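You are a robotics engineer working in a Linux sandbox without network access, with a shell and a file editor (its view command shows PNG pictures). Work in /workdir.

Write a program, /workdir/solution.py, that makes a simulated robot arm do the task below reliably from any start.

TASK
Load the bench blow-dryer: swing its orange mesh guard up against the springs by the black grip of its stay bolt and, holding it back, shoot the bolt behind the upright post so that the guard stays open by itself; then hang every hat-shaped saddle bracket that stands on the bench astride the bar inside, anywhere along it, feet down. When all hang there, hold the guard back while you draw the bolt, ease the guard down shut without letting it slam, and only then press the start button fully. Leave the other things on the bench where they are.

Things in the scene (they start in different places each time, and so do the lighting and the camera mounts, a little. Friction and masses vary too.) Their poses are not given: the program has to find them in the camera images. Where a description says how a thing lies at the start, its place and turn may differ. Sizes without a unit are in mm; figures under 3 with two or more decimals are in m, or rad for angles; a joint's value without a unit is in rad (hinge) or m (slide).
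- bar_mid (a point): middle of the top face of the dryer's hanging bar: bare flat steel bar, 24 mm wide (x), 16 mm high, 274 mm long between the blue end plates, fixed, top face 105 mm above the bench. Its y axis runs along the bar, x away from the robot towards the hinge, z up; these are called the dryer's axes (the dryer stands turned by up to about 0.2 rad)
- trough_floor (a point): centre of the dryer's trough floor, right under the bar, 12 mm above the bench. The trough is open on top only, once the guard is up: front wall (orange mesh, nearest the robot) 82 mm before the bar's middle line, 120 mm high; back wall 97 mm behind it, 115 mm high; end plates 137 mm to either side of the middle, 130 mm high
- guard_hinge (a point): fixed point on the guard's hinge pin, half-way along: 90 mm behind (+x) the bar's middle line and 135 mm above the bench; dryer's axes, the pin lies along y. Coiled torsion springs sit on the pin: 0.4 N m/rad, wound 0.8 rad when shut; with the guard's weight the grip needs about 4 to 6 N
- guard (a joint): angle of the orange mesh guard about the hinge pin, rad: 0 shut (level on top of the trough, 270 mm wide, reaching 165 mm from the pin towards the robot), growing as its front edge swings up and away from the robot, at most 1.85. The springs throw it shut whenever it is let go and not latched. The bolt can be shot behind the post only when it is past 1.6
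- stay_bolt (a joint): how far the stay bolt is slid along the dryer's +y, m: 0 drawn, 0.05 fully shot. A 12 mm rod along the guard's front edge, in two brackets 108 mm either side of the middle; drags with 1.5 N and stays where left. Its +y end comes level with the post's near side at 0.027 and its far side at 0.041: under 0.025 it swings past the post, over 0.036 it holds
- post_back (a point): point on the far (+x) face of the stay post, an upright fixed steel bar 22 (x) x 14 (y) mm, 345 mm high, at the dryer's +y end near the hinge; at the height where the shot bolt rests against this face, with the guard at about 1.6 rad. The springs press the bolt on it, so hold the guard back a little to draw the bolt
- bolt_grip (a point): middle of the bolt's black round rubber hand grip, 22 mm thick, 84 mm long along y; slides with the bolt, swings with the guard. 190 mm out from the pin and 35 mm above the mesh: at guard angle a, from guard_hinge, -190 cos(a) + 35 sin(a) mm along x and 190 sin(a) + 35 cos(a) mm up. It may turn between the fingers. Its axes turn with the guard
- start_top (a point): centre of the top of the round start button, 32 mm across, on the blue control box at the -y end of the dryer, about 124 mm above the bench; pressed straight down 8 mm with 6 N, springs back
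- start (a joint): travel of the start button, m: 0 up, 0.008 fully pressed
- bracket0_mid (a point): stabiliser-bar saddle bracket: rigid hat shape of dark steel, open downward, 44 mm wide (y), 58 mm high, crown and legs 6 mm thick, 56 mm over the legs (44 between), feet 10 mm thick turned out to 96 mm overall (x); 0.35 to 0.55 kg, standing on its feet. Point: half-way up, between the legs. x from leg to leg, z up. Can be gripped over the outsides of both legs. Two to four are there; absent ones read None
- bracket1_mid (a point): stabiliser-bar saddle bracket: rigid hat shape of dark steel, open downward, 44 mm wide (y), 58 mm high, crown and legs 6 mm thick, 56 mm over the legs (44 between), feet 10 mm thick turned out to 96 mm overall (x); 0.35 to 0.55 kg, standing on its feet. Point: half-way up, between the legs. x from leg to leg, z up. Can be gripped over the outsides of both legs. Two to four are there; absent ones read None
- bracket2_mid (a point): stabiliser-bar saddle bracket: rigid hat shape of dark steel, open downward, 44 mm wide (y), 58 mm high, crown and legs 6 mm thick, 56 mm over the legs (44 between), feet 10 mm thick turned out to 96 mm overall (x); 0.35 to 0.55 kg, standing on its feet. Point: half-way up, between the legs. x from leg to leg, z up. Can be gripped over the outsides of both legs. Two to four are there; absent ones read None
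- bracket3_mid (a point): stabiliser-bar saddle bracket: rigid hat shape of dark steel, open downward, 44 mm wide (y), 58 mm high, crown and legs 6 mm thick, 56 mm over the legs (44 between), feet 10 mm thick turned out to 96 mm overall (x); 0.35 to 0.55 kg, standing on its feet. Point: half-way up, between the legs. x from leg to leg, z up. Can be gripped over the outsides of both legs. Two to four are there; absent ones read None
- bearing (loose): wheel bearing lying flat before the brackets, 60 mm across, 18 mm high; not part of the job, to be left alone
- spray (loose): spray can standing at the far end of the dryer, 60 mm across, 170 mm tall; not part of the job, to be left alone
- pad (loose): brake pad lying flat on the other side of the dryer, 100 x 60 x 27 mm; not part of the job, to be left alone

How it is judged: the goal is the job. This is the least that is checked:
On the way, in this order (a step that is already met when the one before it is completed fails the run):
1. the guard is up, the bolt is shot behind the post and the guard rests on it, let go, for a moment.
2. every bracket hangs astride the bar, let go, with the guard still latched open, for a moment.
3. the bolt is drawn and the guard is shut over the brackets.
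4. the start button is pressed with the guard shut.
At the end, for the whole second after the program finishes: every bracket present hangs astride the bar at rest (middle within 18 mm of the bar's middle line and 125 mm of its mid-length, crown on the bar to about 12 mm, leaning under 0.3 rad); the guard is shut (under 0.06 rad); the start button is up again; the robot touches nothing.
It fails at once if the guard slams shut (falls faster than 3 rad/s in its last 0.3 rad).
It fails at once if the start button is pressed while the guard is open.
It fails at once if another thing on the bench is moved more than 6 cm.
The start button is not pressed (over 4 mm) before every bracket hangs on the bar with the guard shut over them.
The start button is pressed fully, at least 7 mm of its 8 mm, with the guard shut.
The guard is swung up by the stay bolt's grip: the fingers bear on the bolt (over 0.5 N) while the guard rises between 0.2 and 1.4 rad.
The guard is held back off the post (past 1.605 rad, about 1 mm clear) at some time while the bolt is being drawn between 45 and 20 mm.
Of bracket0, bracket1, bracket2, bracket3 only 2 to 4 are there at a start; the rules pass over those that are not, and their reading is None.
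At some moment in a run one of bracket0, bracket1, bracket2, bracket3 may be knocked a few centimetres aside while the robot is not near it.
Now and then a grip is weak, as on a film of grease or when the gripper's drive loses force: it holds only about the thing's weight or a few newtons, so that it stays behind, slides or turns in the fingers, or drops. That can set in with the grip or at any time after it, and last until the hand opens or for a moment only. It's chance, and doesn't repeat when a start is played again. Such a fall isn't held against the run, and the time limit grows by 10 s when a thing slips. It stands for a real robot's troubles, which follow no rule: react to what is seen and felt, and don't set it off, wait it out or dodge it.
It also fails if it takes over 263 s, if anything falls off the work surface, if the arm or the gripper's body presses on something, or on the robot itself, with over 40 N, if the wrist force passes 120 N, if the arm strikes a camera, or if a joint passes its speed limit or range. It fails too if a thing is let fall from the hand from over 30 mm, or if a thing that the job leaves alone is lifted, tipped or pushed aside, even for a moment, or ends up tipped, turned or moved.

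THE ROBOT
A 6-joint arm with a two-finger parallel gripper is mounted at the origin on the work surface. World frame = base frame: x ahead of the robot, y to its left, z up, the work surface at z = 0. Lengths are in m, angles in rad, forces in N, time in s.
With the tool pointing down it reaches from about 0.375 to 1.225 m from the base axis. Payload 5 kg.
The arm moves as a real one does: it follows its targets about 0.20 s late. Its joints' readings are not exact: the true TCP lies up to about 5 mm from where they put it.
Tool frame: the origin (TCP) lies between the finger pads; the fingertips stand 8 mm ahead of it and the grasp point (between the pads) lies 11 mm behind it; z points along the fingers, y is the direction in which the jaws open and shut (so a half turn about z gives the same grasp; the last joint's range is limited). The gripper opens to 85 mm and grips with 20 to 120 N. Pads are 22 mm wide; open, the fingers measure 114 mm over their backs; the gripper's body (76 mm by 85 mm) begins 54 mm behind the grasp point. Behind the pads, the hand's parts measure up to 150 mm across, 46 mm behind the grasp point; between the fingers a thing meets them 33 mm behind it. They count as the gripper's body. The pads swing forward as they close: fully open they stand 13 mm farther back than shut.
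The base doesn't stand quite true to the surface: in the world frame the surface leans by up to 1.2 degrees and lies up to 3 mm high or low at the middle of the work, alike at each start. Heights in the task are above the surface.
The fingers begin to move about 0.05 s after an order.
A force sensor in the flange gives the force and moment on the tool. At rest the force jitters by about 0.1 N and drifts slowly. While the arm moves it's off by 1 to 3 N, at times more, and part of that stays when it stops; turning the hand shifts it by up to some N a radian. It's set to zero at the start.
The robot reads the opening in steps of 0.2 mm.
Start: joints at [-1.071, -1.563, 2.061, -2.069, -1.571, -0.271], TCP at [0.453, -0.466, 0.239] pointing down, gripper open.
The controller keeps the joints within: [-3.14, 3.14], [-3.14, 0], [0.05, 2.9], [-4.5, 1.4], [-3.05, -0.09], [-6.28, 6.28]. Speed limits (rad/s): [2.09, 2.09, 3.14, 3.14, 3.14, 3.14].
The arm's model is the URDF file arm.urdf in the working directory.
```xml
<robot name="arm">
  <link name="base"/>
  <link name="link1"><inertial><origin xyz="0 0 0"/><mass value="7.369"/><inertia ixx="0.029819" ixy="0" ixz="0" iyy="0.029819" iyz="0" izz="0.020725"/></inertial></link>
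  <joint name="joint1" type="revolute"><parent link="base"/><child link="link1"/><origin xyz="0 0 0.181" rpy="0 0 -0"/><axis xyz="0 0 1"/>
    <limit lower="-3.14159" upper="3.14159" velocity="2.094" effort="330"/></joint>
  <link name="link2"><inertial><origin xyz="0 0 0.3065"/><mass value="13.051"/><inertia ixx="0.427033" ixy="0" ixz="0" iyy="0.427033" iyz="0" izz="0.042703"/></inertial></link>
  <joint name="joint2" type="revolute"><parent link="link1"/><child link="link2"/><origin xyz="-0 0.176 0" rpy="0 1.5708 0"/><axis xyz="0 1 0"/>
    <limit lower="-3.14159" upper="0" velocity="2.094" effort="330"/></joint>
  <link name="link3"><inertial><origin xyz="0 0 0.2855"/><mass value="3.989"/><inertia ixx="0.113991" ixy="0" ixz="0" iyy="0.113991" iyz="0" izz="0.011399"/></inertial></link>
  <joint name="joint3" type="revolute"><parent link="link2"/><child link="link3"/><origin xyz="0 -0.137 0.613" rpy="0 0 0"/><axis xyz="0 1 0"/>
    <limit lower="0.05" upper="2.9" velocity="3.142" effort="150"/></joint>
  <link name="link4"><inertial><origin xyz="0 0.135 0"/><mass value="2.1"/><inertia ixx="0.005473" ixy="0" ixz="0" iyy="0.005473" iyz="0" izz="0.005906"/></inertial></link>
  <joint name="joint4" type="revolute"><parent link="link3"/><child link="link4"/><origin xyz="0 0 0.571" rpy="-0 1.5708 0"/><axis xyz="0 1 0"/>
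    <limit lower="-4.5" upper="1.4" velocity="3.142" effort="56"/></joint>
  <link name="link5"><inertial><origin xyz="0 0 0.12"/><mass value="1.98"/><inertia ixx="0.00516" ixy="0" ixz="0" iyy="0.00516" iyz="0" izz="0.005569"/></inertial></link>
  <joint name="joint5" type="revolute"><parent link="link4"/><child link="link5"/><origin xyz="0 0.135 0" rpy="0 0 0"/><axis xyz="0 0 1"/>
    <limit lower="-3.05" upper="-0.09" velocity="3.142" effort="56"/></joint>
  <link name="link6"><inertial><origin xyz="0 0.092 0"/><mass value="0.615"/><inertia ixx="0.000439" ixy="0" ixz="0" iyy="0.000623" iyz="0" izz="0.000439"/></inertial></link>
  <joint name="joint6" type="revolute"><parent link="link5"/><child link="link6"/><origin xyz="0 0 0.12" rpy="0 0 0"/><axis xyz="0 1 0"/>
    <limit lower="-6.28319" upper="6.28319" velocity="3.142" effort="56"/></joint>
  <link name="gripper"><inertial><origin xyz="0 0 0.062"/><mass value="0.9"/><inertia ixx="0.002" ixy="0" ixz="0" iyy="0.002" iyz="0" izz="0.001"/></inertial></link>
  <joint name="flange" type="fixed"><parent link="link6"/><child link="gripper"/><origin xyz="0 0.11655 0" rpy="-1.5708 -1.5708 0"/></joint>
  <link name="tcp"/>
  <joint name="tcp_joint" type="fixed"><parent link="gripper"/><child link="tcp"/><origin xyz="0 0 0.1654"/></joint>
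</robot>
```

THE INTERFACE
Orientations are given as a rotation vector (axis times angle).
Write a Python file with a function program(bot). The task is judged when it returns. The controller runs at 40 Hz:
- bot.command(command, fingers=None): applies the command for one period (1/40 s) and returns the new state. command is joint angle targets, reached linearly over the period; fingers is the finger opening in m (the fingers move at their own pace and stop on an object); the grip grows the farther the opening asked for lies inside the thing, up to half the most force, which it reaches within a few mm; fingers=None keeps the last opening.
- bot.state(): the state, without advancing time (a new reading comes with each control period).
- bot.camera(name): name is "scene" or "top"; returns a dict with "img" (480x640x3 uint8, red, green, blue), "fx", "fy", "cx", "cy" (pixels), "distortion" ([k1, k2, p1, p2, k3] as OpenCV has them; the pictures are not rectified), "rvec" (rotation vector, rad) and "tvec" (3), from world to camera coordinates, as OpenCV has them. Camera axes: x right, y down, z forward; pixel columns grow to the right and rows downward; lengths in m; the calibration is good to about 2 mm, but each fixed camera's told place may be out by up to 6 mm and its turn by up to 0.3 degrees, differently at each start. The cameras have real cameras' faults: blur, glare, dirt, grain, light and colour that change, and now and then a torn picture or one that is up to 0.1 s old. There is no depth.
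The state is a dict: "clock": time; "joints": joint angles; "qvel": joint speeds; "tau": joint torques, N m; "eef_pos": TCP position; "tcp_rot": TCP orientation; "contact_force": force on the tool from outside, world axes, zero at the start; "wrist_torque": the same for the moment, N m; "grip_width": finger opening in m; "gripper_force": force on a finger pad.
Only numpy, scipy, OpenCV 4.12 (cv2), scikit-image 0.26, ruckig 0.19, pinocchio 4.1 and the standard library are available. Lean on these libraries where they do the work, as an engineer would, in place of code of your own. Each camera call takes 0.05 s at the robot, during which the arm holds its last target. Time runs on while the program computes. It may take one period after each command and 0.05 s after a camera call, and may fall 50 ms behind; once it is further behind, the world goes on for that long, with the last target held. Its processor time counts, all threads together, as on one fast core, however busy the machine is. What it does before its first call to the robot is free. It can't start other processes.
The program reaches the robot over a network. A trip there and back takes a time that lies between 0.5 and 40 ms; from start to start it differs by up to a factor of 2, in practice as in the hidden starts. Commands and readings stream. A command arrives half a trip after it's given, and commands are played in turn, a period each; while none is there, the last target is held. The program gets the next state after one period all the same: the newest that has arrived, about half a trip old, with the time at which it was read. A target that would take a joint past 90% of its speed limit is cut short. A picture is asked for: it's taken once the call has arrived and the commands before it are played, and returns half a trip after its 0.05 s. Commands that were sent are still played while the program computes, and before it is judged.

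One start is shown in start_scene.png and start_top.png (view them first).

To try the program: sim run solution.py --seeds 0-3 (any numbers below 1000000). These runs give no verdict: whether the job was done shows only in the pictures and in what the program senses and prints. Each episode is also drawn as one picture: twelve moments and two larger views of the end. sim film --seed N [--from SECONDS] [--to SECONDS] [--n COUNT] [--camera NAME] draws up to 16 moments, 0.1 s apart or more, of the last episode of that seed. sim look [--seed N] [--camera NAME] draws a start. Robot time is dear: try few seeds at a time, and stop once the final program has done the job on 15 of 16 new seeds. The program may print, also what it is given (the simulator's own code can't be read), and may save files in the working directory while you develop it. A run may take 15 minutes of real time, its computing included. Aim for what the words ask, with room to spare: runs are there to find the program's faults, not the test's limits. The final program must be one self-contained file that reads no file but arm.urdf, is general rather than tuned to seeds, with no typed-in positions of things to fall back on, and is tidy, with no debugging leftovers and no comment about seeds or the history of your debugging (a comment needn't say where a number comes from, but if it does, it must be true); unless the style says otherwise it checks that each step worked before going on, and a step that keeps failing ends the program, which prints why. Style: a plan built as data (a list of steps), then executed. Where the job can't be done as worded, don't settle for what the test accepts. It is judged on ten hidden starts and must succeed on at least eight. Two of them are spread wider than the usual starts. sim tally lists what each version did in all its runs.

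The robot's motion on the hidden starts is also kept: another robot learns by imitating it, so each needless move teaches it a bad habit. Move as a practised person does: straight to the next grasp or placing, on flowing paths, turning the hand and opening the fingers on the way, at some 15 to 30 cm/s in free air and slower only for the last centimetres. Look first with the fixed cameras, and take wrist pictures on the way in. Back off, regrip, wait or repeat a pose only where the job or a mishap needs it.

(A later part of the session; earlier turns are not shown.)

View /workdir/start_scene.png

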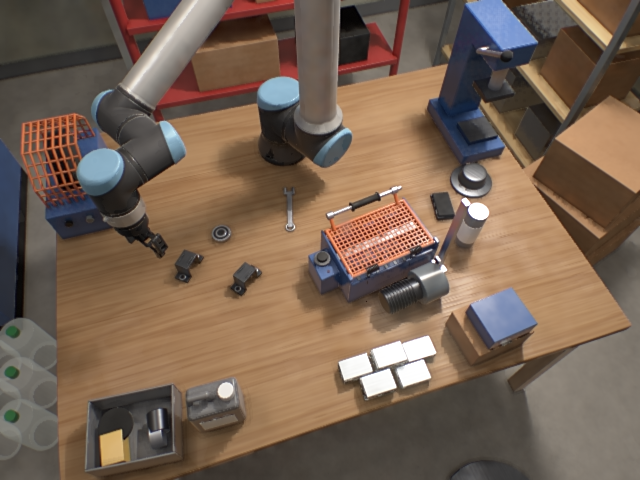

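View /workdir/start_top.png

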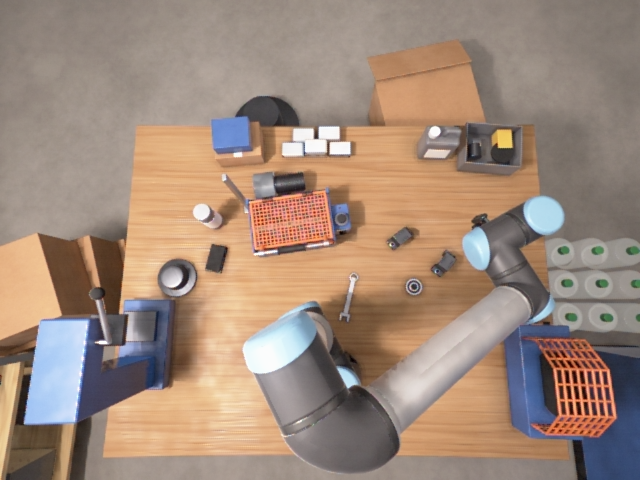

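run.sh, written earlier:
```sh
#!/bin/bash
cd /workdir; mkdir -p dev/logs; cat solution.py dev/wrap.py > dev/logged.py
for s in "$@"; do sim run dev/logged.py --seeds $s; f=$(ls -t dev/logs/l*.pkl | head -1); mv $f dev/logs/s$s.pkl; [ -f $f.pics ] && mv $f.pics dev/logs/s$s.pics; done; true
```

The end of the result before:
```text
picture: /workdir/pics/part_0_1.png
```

```bash
cd /workdir; python - <<'E'
s=open('solution.py').read()
a=s.index("ROD_OPENING, ROD_GRIP =");b=s.index("def yielding")
s=s[:a]+'''ROD_OPENING, ROD_CRADLE, ROD_CLAMP = 0.060, 0.0245, 0.020
PITCH_SHUT, PITCH_OPEN = 0.55, -0.35


def on_grip(job, angle):
    pitch = np.interp(angle, (0.5, ON_POST), (PITCH_SHUT, PITCH_OPEN))
    roll = np.interp(angle, (0.0, 0.5), (-0.006, 0.001))    # the grip rolls out along the finger at first
    return backed(job.pose(grip_point(angle, job.grip_y), pitch), roll)


'''+s[b:]
a=s.index("    arm.opening = ROD_GRIP");b=s.index("    if abs(arm.width - ROD_WIDTH) > 0.004")
s=s[:a]+'''    jaw = rotation(target)[:, 1]
    rest = arm.force
    arm.opening = ROD_CLAMP
    arm.wait(0.6, lambda: arm.state["gripper_force"] > 10)
    arm.wait(0.1)
    push = (arm.force - rest) @ jaw
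    offset = (arm.point - target[:3]) @ jaw + np.sign(push) * max(0, arm.width - ROD_WIDTH) / 2
    print("grip", arm.width, arm.state["gripper_force"], push, offset)
'''+s[b:]
s=s.replace("if abs(arm.width - ROD_WIDTH) > 0.004","if not ROD_WIDTH - 0.0015 < arm.width < 0.05 and arm.state['gripper_force'] < 5")
s=s.replace("job.correct((arm.pose - target)[:3] @ across)","job.correct(offset / (jaw @ job.dryer.axes[:, 0]))")
s=s.replace('''def swing_up(job):
''','''def swing_up(job):
    job.arm.opening = ROD_CRADLE
''')
s=s.replace('''    start = arm.pose
    watch = arm.feel(along''','''    arm.opening = ROD_CLAMP
    arm.wait(0.3, lambda: arm.state["gripper_force"] > 15)
    start = arm.pose
    watch = arm.feel(along''')
s=s.replace('''    vias = arc(job, ON_POST - 0.04, 0.04)''','''    arm.opening = ROD_CRADLE
    vias = arc(job, ON_POST - 0.04, 0.04)''')
s=s.replace("rate=0.0004, slack=4.0","rate=0.0003, slack=10.0")
open('solution.py','w').write(s)
E
dev/run.sh 1; python dev/plot.py 1
```

View /workdir/dev/z.png

```text
seed 1: ran (6.62 s, 0.4 s of it while the program computed)
  peaks (forces smoothed over 0.04 s; joint_speed as a share of its limit): {'wrist_N': 102.83, 'joint_speed': 0.6}
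  printed:
      0.0 s  look over the bench
      0.0 s  take the grip
    grip 0.020768 32.62974053621292 -12.081171423755473 -0.0016638830348181994
      4.8 s  swing the guard up
    stopped at 'swing the guard up': the guard jammed
seed 1 drawn, picture: /workdir/pics/film_26_1.png
1 run
```

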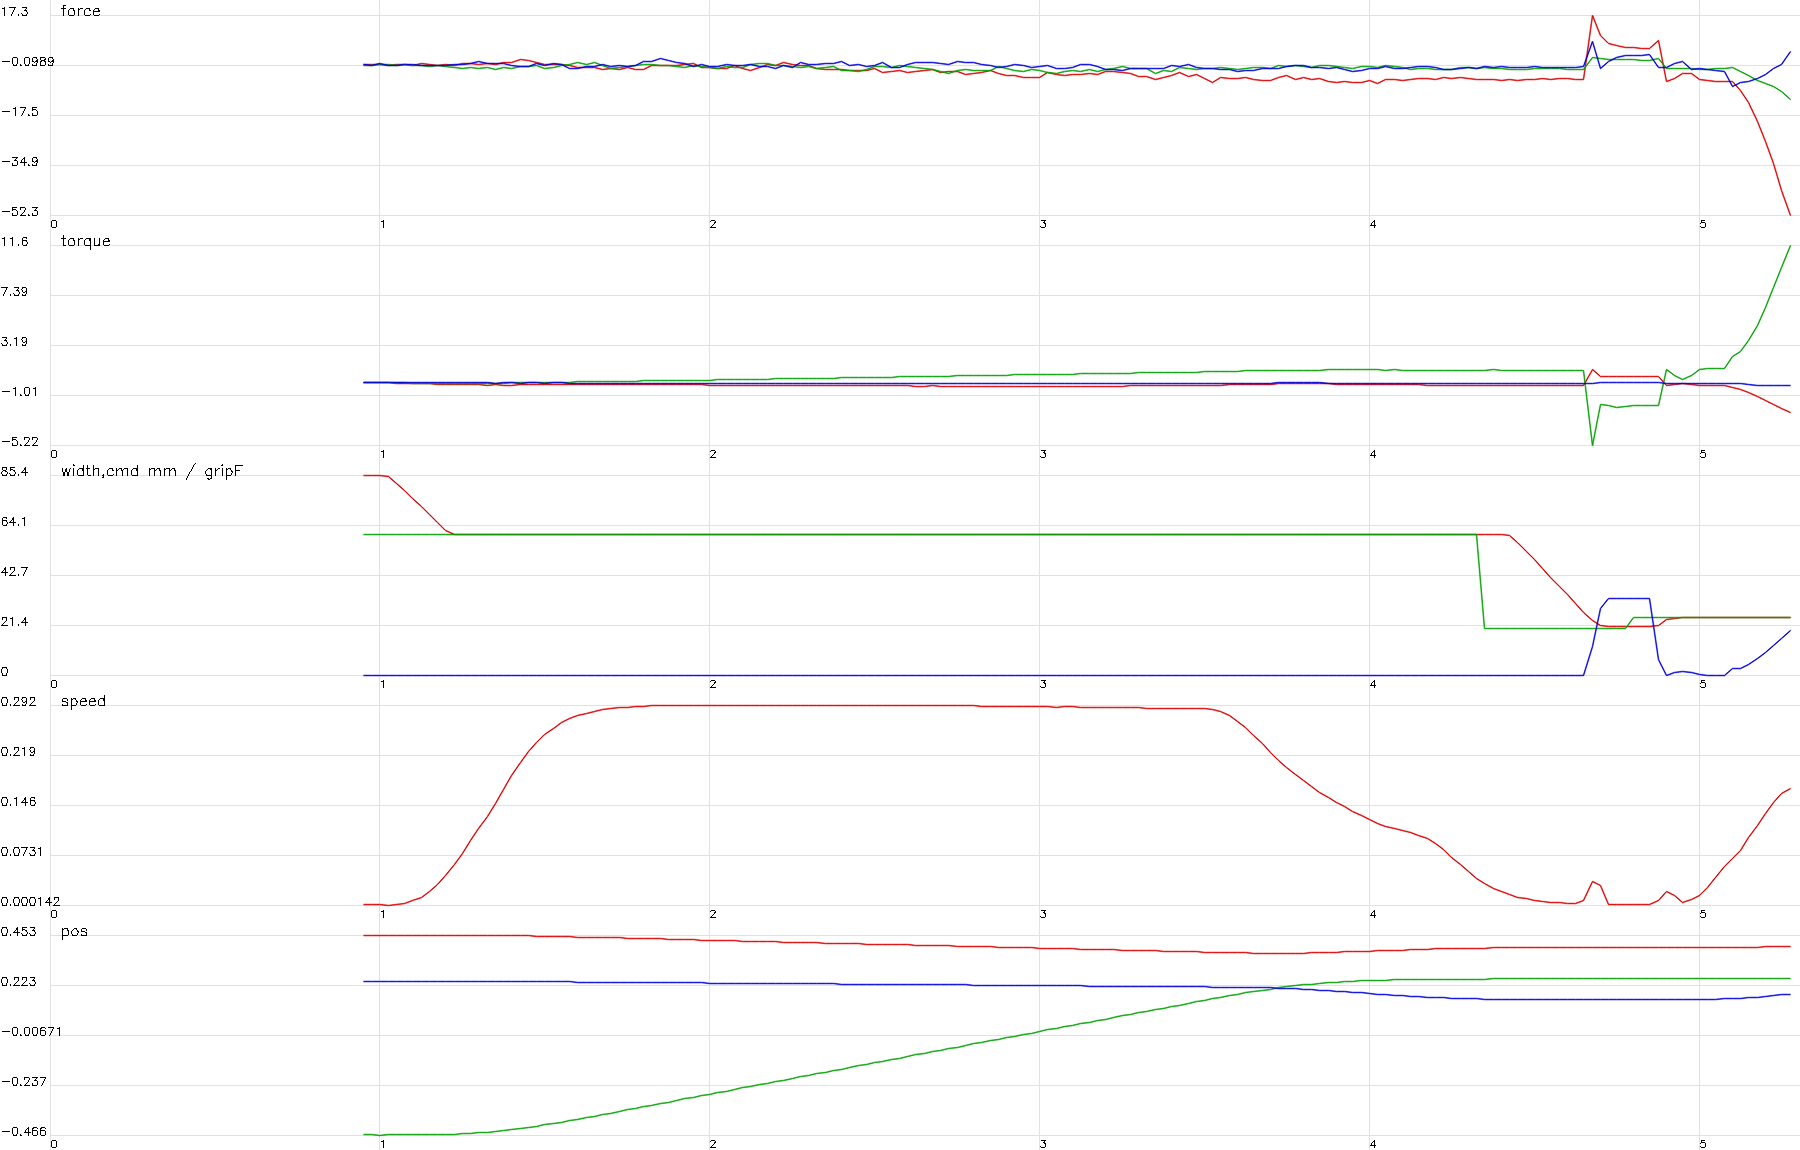

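```bash
cd /workdir; python - <<'E'
s=open('solution.py').read()
s=s.replace("roll = np.interp(angle, (0.0, 0.5), (-0.006, 0.001))","roll = np.interp(angle, (0.0, 0.45, 0.7, 1.3), (-0.008, 0.004, 0.004, 0.0))")
s=s.replace("abs(end - job.guard) / 0.15","abs(end - job.guard) / 0.07")
s=s.replace('''    if job.arm.move(arc(job, HELD_BACK, 0.25), give''','''    vias = [Via(on_grip(job, 0.0), 0.05, 0.001)] + arc(job, 0.35, 0.12)
    job.guard = 0.35
    if job.arm.move(vias + arc(job, HELD_BACK, 0.25), give''')
open('solution.py','w').write(s)
E
dev/run.sh 1; python dev/plot.py 1
```

View /workdir/dev/z.png

```text
seed 1: ran (39.34 s, 0.5 s of it while the program computed)
  peaks (forces smoothed over 0.04 s; joint_speed as a share of its limit): {'wrist_N': 35.3, 'joint_speed': 0.6}
  printed:
      0.0 s  look over the bench
      0.0 s  take the grip
    grip 0.020768 33.301634788513184 -11.602001013104426 -0.0016685781220303754
      4.7 s  swing the guard up
      7.1 s  shoot the bolt
    slide touch 0.047630180306159606
      8.7 s  rest the bolt on the post
    post touch [-0.00015968 -0.00059679  0.00128352]
      9.7 s  let go of the grip
     10.0 s  list the brackets
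     10.0 s  hang a bracket
    plan [ 0.057 -0.328  0.   ] 0.0037 0.0 5 7
    grasp 0.055223999999999995 63.59791159629822 [-5.2 -0.8  6.5]
    seat touch 0.0019542027587389765 0.055223999999999995
     17.7 s  hang a bracket
    plan [-0.142 -0.544  0.   ] 0.0159 -0.0 5 6
    grasp 0.055223999999999995 63.578242510557175 [ 2.6 -0.4  6.3]
    seat touch 0.0016014501725176433 0.055223999999999995
     25.9 s  take the grip
    grip 0.020768 31.175780296325684 -1.2754602539489661 -6.0212850614120236e-05
     29.2 s  hold the guard back
     29.5 s  draw the bolt
    slide touch 0.05031172047102698
     30.7 s  ease the guard shut
    shut touch [ 2.67417800e-03  4.93113259e-06 -5.92665190e-03]
     33.8 s  let go of the grip
     34.0 s  press start
    press touch -1.754903390532858e-05
    done
seed 1 drawn, picture: /workdir/pics/film_27_1.png
1 run
```

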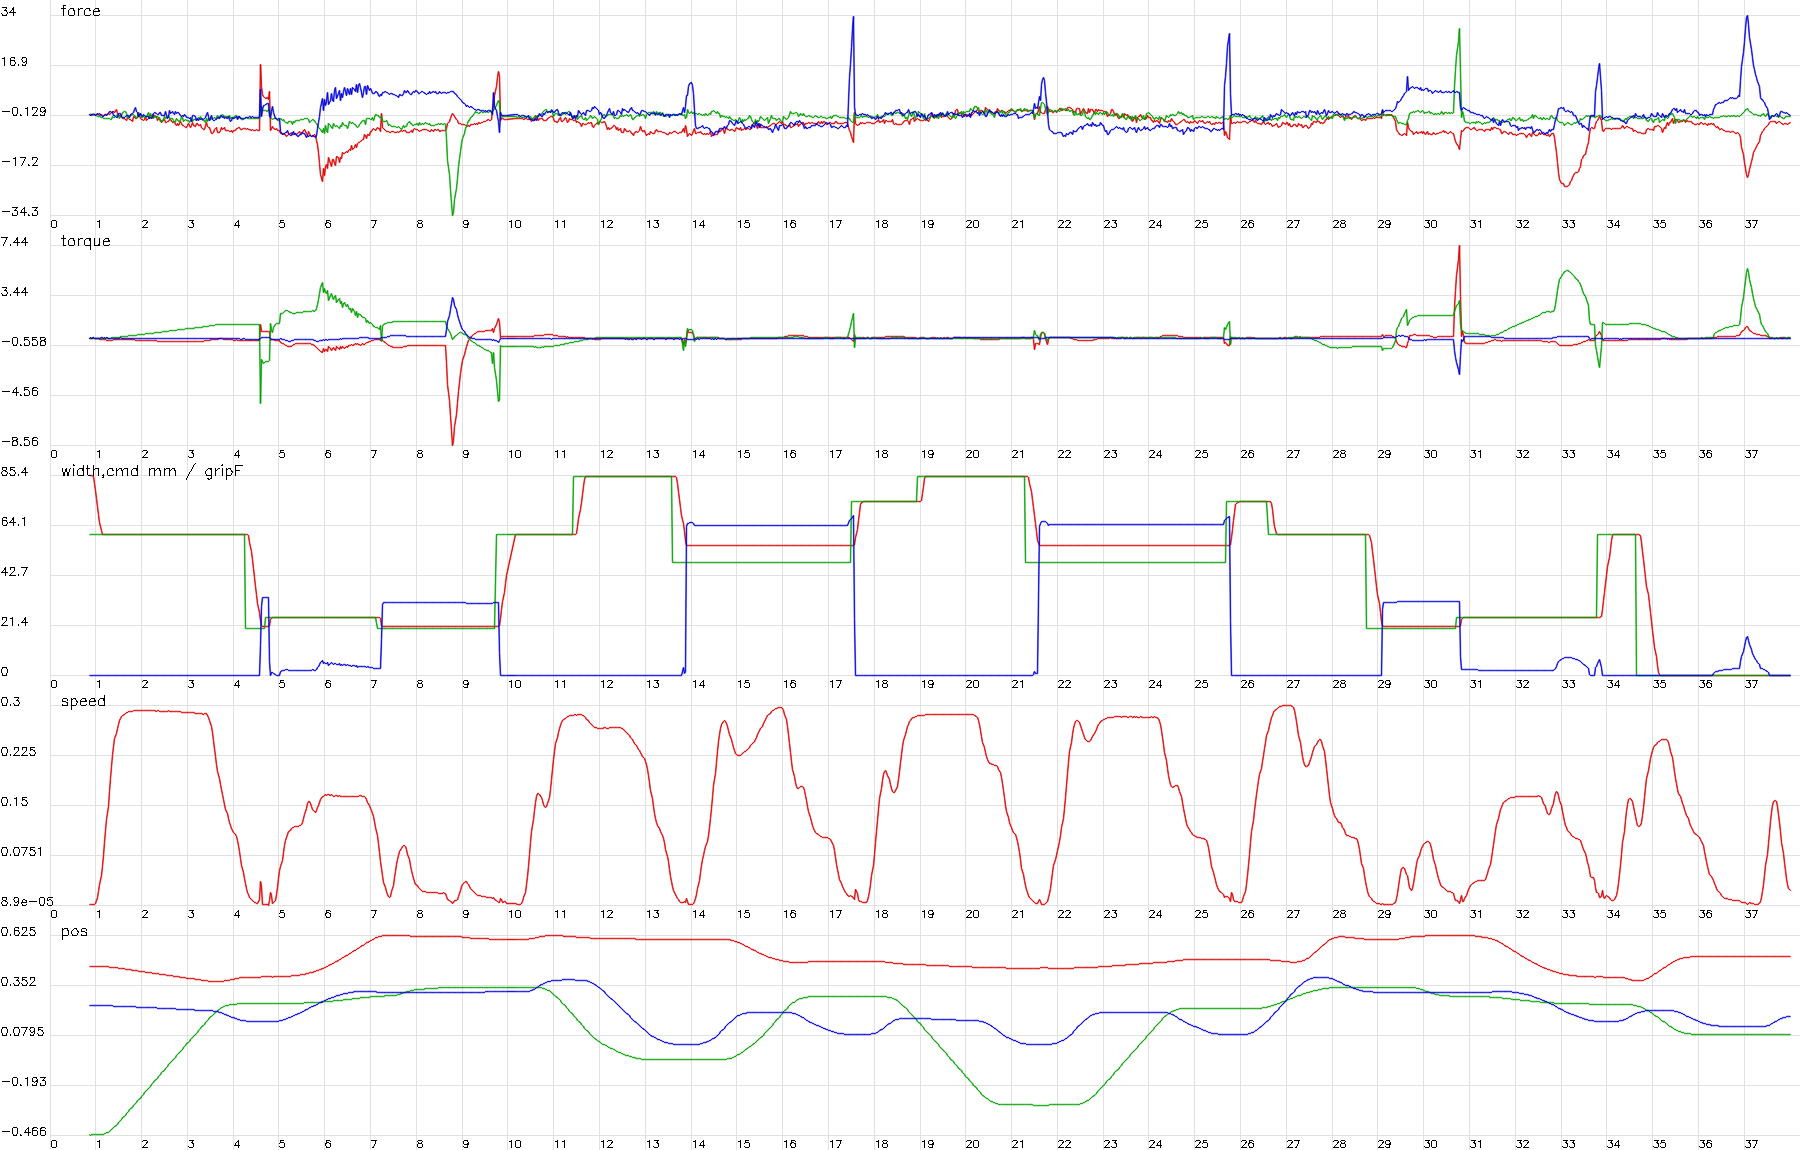

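View /workdir/pics/film_27_1.png

```bash
cd /workdir; dev/run.sh 0 2 7 8 2>&1 | grep -v "^ *[0-9.]* s  \(let\|list\|look\|hold\)"
```

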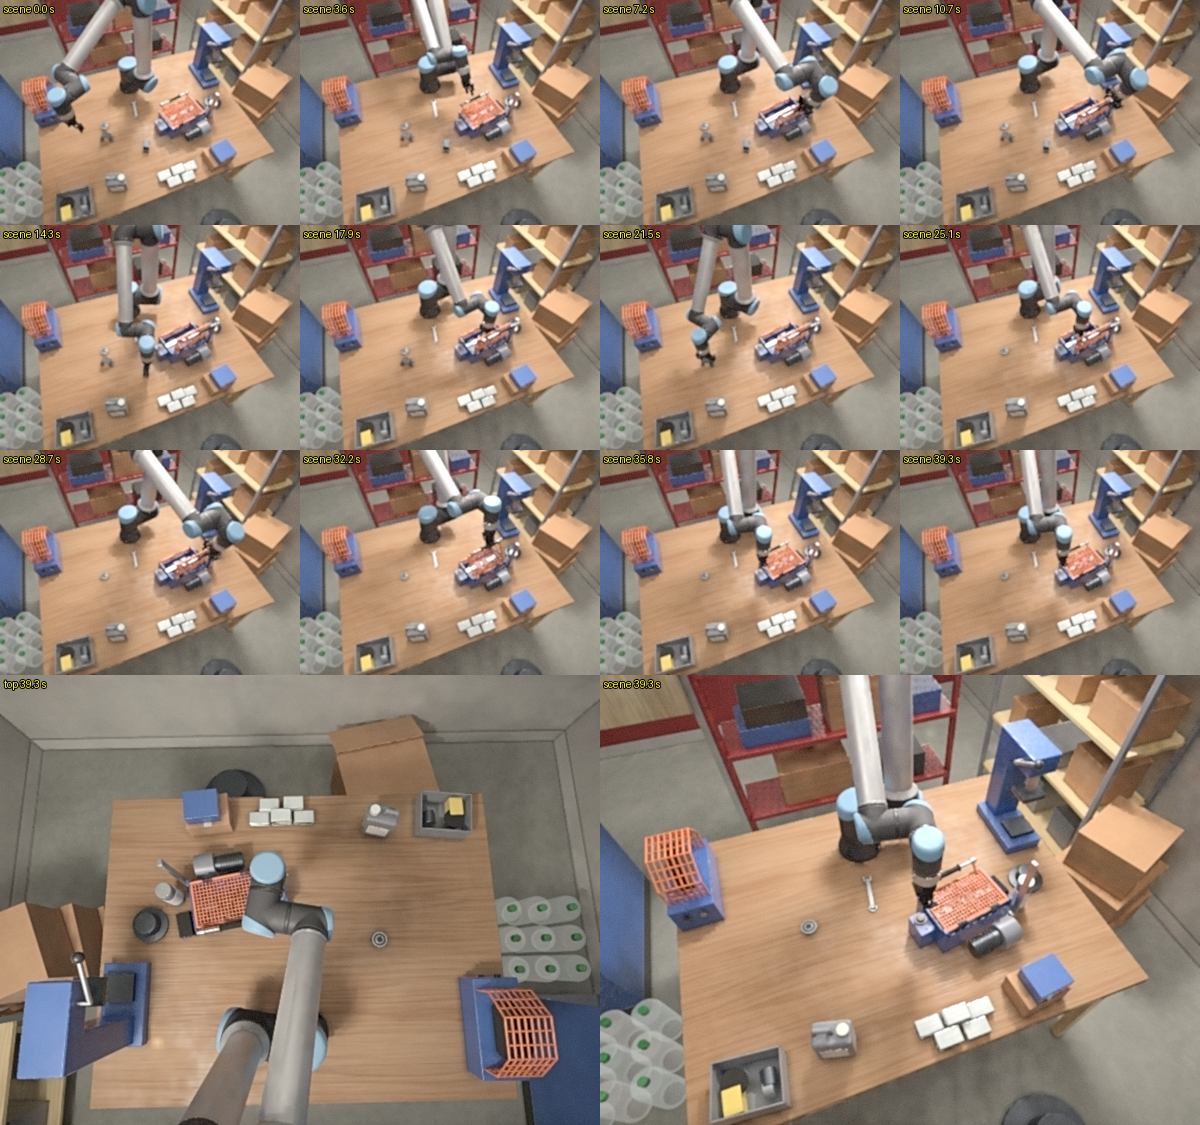

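```text
seed 0: ran (45.32 s, 0.54 s of it while the program computed)
  peaks (forces smoothed over 0.04 s; joint_speed as a share of its limit): {'wrist_N': 34.82, 'joint_speed': 0.44}
  printed:
      0.0 s  take the grip
    grip 0.020768 32.60751038789749 -21.820594978650842 -0.0025949528926572027
      4.2 s  swing the guard up
      6.7 s  shoot the bolt
    slide touch 0.048872659366761335
      8.3 s  rest the bolt on the post
    post touch [ 0.00055679 -0.00058683 -0.00023331]
      9.5 s  hang a bracket
    plan [ 0.191 -0.137  0.   ] -0.0023 -0.5 5 8
    grasp 0.055223999999999995 63.82095068693161 [10.9 -9.9  5. ]
    seat touch 0.001279970649435136 0.055223999999999995
     17.9 s  hang a bracket
    plan [ 0.095 -0.23   0.   ] 0.0153 -0.0 6 7
    grasp 0.055223999999999995 64.38008442521095 [ 3.7 -0.7 -0.2]
    seat touch 0.0011133431672345762 0.055223999999999995
     25.1 s  hang a bracket
    plan [-0.131 -0.351  0.   ] 0.016 -0.0 5 6
    grasp 0.055459999999999995 61.73618137836456 [ 2.4  0.7 10.6]
    seat touch 0.00048590842564288916 0.055459999999999995
     31.7 s  take the grip
    grip 0.020768 30.776190161705017 -2.0939450888236233 -0.00011366436506907744
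     35.4 s  draw the bolt
    slide touch 0.050353891192835995
     36.6 s  ease the guard shut
    shut touch [ 2.91522129e-03 -2.43355226e-05 -7.84619946e-03]
     39.9 s  press start
    press touch -0.00040360088407692674
    done
seed 0 drawn, picture: /workdir/pics/film_28_0.png
1 run
seed 2: ran (57.3 s, 0.7 s of it while the program computed)
  peaks (forces smoothed over 0.04 s; joint_speed as a share of its limit): {'wrist_N': 42.41, 'joint_speed': 0.66}
  printed:
      0.0 s  take the grip
    grip 0.020768 33.96326959133148 -0.8715144507640743 -0.0003299158718848094
      4.8 s  swing the guard up
      7.2 s  shoot the bolt
    slide touch 0.047496244873053234
      8.8 s  rest the bolt on the post
    post touch [-0.0010162  -0.00064907  0.00082706]
     10.1 s  hang a bracket
    plan [ 0.271 -0.311  0.   ] 0.0036 -0.0 5 8
    grasp 0.055223999999999995 65.353944003582 [ 2.1 -0.1 -0.2]
    seat touch 0.002238238812487553 0.055223999999999995
     19.0 s  hang a bracket
    plan [ 0.007 -0.434  0.   ] 0.0156 -0.0 5 6
    grasp 0.055223999999999995 63.79643663764 [ 0.8  1.7 11.9]
    seat touch 0.0017367271618335817 0.055223999999999995
     27.1 s  hang a bracket
    plan [ 0.133 -0.584  0.   ] 0.0157 0.0 6 7
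    grasp 0.055223999999999995 64.51206743717194 [ 0.1 -1.6  1.1]
    seat touch 0.004645329834422923 0.055223999999999995
     35.6 s  hang a bracket
    plan [-0.001 -0.605  0.   ] 0.0155 0.0 5 6
    grasp 0.055223999999999995 64.24569636583328 [-2.2 -0.8  9.2]
    seat touch 0.001162336962859098 0.055223999999999995
     43.8 s  take the grip
    grip 0.020768 30.99193185567856 -4.080093458244932 -0.000231897429786534
     47.6 s  draw the bolt
    slide touch 0.05037036597865296
     48.7 s  ease the guard shut
    shut touch [ 2.91796004e-03  4.30962579e-05 -6.26230740e-03]
     52.0 s  press start
    press touch 0.00019322009150127273
    done
seed 2 drawn, picture: /workdir/pics/film_29_2.png
1 run
seed 7: ran (38.64 s, 0.62 s of it while the program computed)
  peaks (forces smoothed over 0.04 s; joint_speed as a share of its limit): {'wrist_N': 34.07, 'joint_speed': 0.52}
  printed:
      0.0 s  take the grip
    grip 0.020768 32.68899232149124 -25.96197848298962 -0.0033282575325457578
      4.6 s  swing the guard up
      7.0 s  shoot the bolt
    slide touch 0.041028289662752106
      8.2 s  rest the bolt on the post
    post touch [ 0.00066576 -0.00061042  0.00083118]
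      9.5 s  hang a bracket
    plan [ 0.176 -0.16   0.   ] 0.0036 -0.5 5 7
    grasp 0.055459999999999995 62.143130993354134 [ 1.9 -2.9  6.1]
    seat touch 0.0006570903996628991 0.055459999999999995
     18.1 s  hang a bracket
    plan [-0.001 -0.396  0.   ] 0.0153 0.0 5 6
    grasp 0.055223999999999995 62.91251286864281 [ 0.2 -4.8 10.2]
    seat touch 0.0011662018831003068 0.055223999999999995
     25.1 s  take the grip
    grip 0.020768 30.88177800178528 0.4171535921074322 -6.168895248615926e-05
     28.8 s  draw the bolt
    slide touch 0.050253996673147665
     29.9 s  ease the guard shut
    shut touch [ 2.68773518e-03  1.39340047e-05 -6.90704625e-03]
     33.3 s  press start
    press touch -0.00029777799995606147
    done
seed 7 drawn, picture: /workdir/pics/film_30_7.png
1 run
seed 8: ran (58.54 s, 0.86 s of it while the program computed)
  peaks (forces smoothed over 0.04 s; joint_speed as a share of its limit): {'wrist_N': 33.14, 'joint_speed': 0.6}
  printed:
      0.0 s  take the grip
    grip 0.020768 34.805787205696106 15.441358371576689 0.001729890281587901
      4.9 s  swing the guard up
      7.3 s  shoot the bolt
    slide touch 0.04206946900865083
      8.6 s  rest the bolt on the post
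    post touch [-0.00190487 -0.00061396  0.00113849]
     10.0 s  hang a bracket
    plan [ 0.119 -0.384  0.   ] 0.0036 -0.0 5 7
    grasp 0.055223999999999995 64.25443947315216 [-0.9  3.7 -1. ]
    seat touch 0.002259018645814695 0.055223999999999995
     18.0 s  hang a bracket
    plan [-0.148 -0.54   0.   ] 0.0158 -0.0 5 6
    grasp 0.055223999999999995 63.203987181186676 [1.2 0.5 5.9]
    seat touch 0.0015206799863168863 0.055223999999999995
     26.4 s  hang a bracket
    plan [-0.021 -0.615  0.   ] 0.0157 0.0 5 6
    grasp 0.047908 0.0 [-2.1  7.7  0.5]
    seat None -0.008000000000000132 0.047908
     36.1 s  hang a bracket
    plan [-0.137 -0.725  0.   ] 0.0156 -0.0 5 6
    grasp 0.055459999999999995 64.57394734025002 [ 4.9 -1.6  0.6]
    seat touch 0.0011285568083352349 0.055459999999999995
     45.1 s  take the grip
    grip 0.020768 31.102543473243713 -2.845938022184137 -0.00017396363849229478
     48.8 s  draw the bolt
    slide touch 0.050337983722909686
     50.0 s  ease the guard shut
    shut touch [ 3.00985394e-03  5.60109974e-07 -6.29768220e-03]
     53.2 s  press start
    press touch -1.9640845252549832e-05
    done
seed 8 drawn, picture: /workdir/pics/film_31_8.png
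1 run
```

```bash
cd /workdir; sim film --seed 8 --from 8 --to 38 --n 16
```

View /workdir/pics/film_31_8.png

```text
picture: /workdir/pics/part_1_8.png
```

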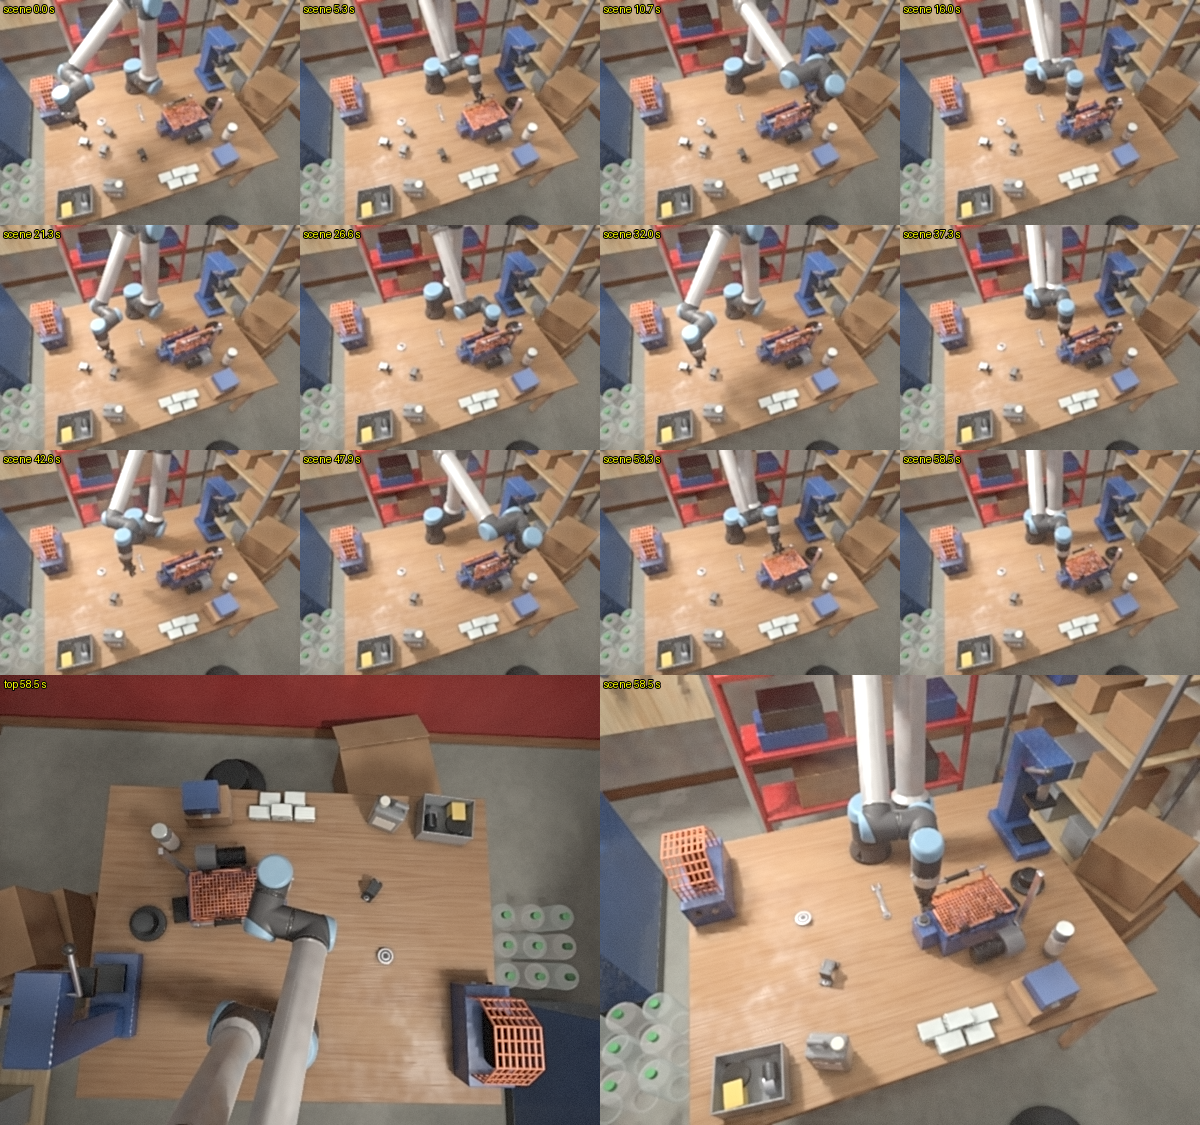

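```bash
cd /workdir; for s in $(seq 20 49); do sim run dev/cap.py --seeds $s >/dev/null; mv dev/data/c*.pkl dev/data/s$s.pkl; done; python - <<'E'
import pickle,numpy as np,cv2
R=[]
for s in range(50):
    d=pickle.load(open(f'dev/data/s{s}.pkl','rb'))
    for c in('top','scene'):
        I=np.array([cv2.GaussianBlur(k['img'].astype(np.float32).mean(2),(0,0),1.5) for k in d[c]]);I/=I.mean((1,2),keepdims=True);m=np.median(I,0)
        for i in range(4): R.append((np.percentile(np.abs(I[i]-m).mean(1),95),s,c,i))
R.sort(reverse=True);print([(round(float(r[0]),3),*r[1:]) for r in R[:14]],R[200])
ims=[pickle.load(open(f'dev/data/s{s}.pkl','rb'))[c][i]['img'][...,::-1] for _,s,c,i in R[:6]]
cv2.imwrite('dev/m.png',np.vstack([np.hstack(ims[:3]),np.hstack(ims[3:])]))
E
python dev/plot.py 2 30 36.5
```

View /workdir/dev/m.png

View /workdir/dev/z.png

```text
[(0.267, 22, 'top', 1), (0.267, 20, 'top', 0), (0.261, 20, 'top', 3), (0.213, 30, 'scene', 3), (0.209, 30, 'scene', 1), (0.2, 43, 'top', 2), (0.199, 20, 'top', 1), (0.195, 14, 'top', 0), (0.183, 14, 'top', 3), (0.182, 43, 'top', 1), (0.181, 22, 'top', 0), (0.179, 14, 'scene', 3), (0.174, 20, 'top', 2), (0.164, 32, 'top', 2)] (np.float32(0.017078271), 20, 'scene', 2)
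```

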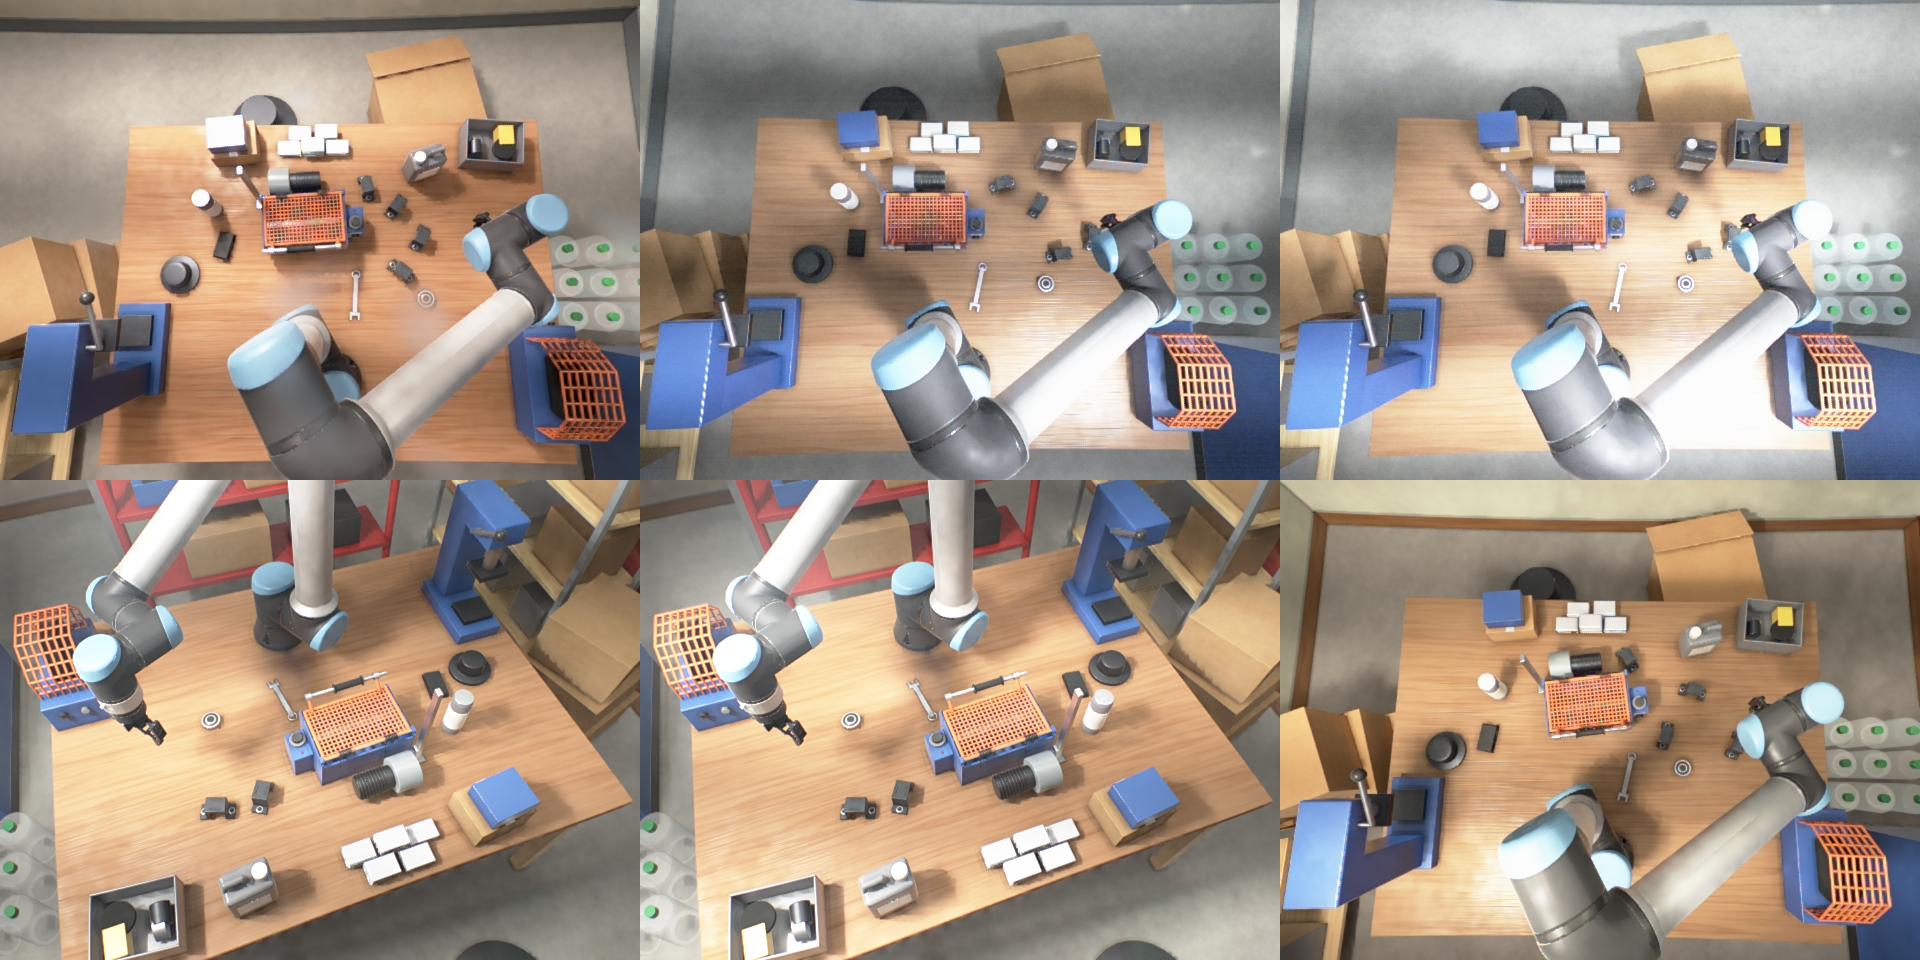

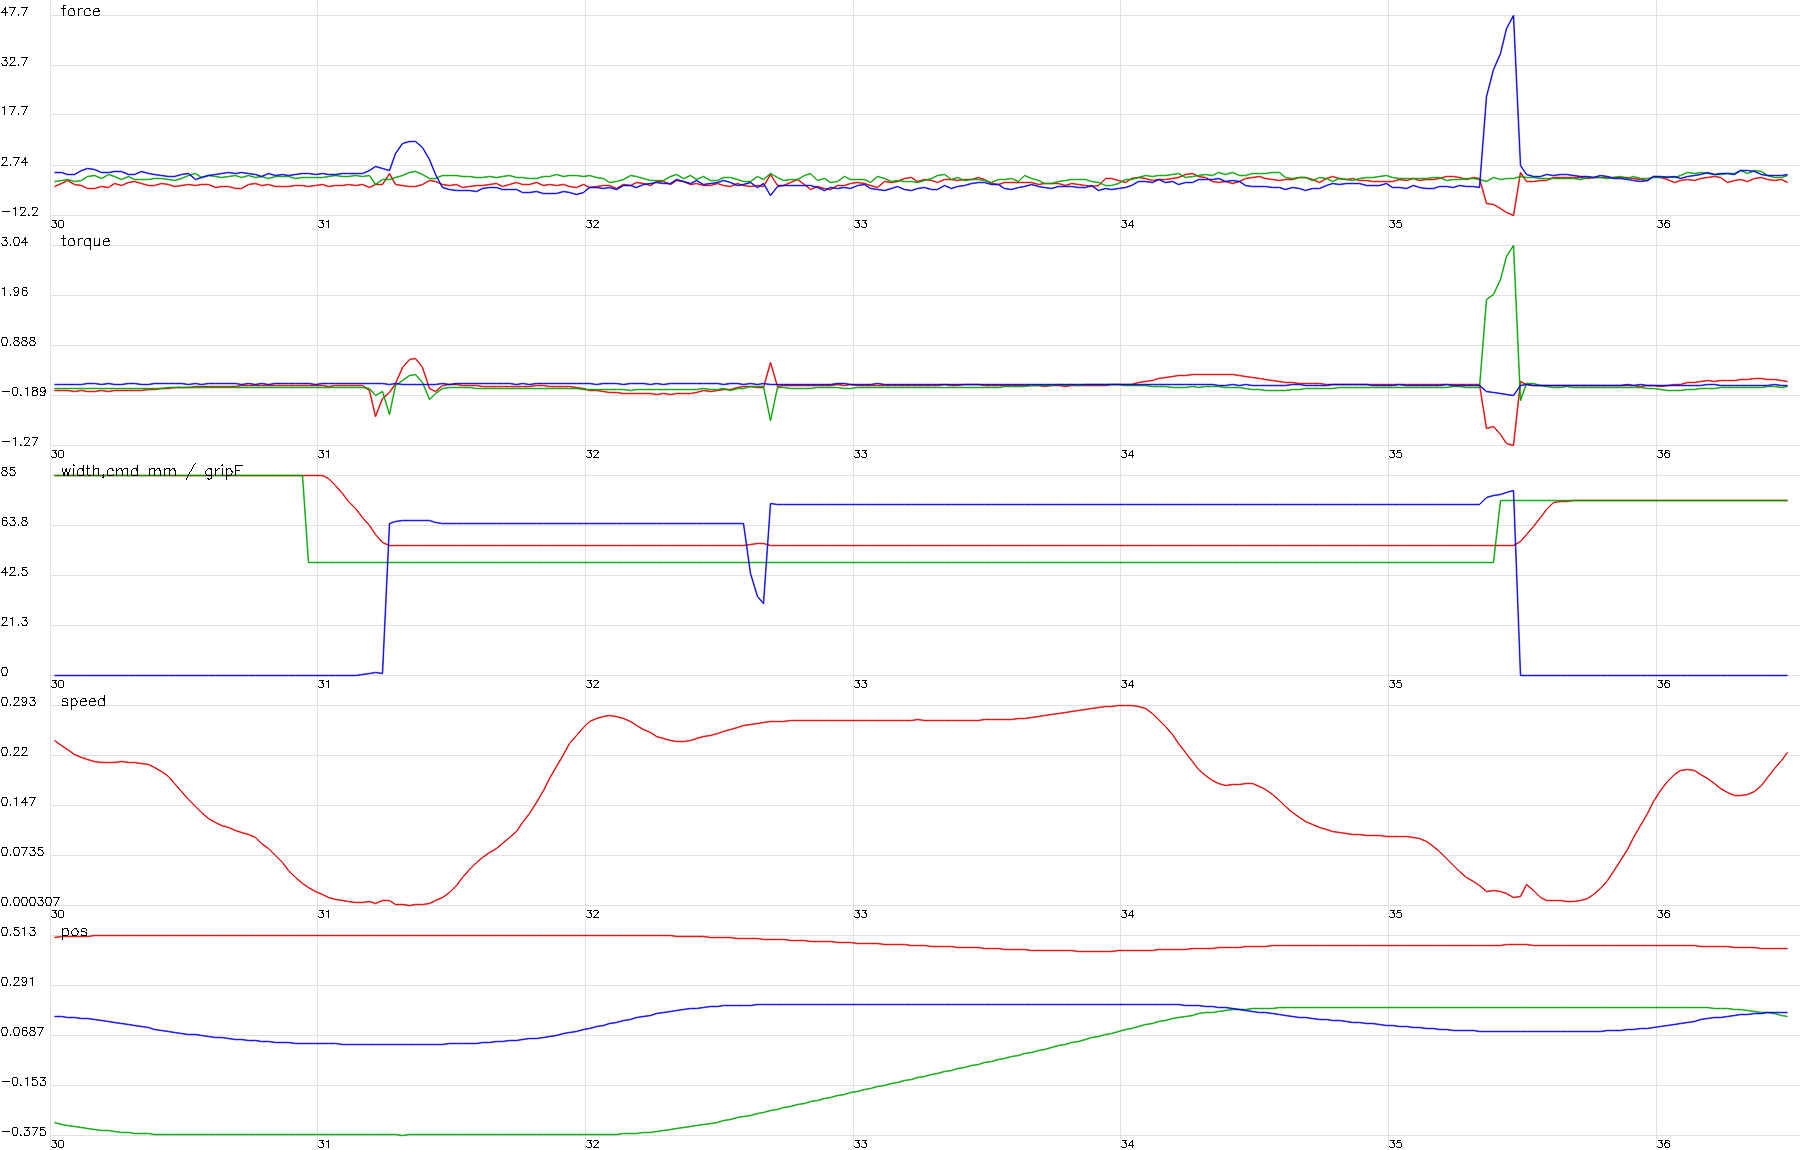

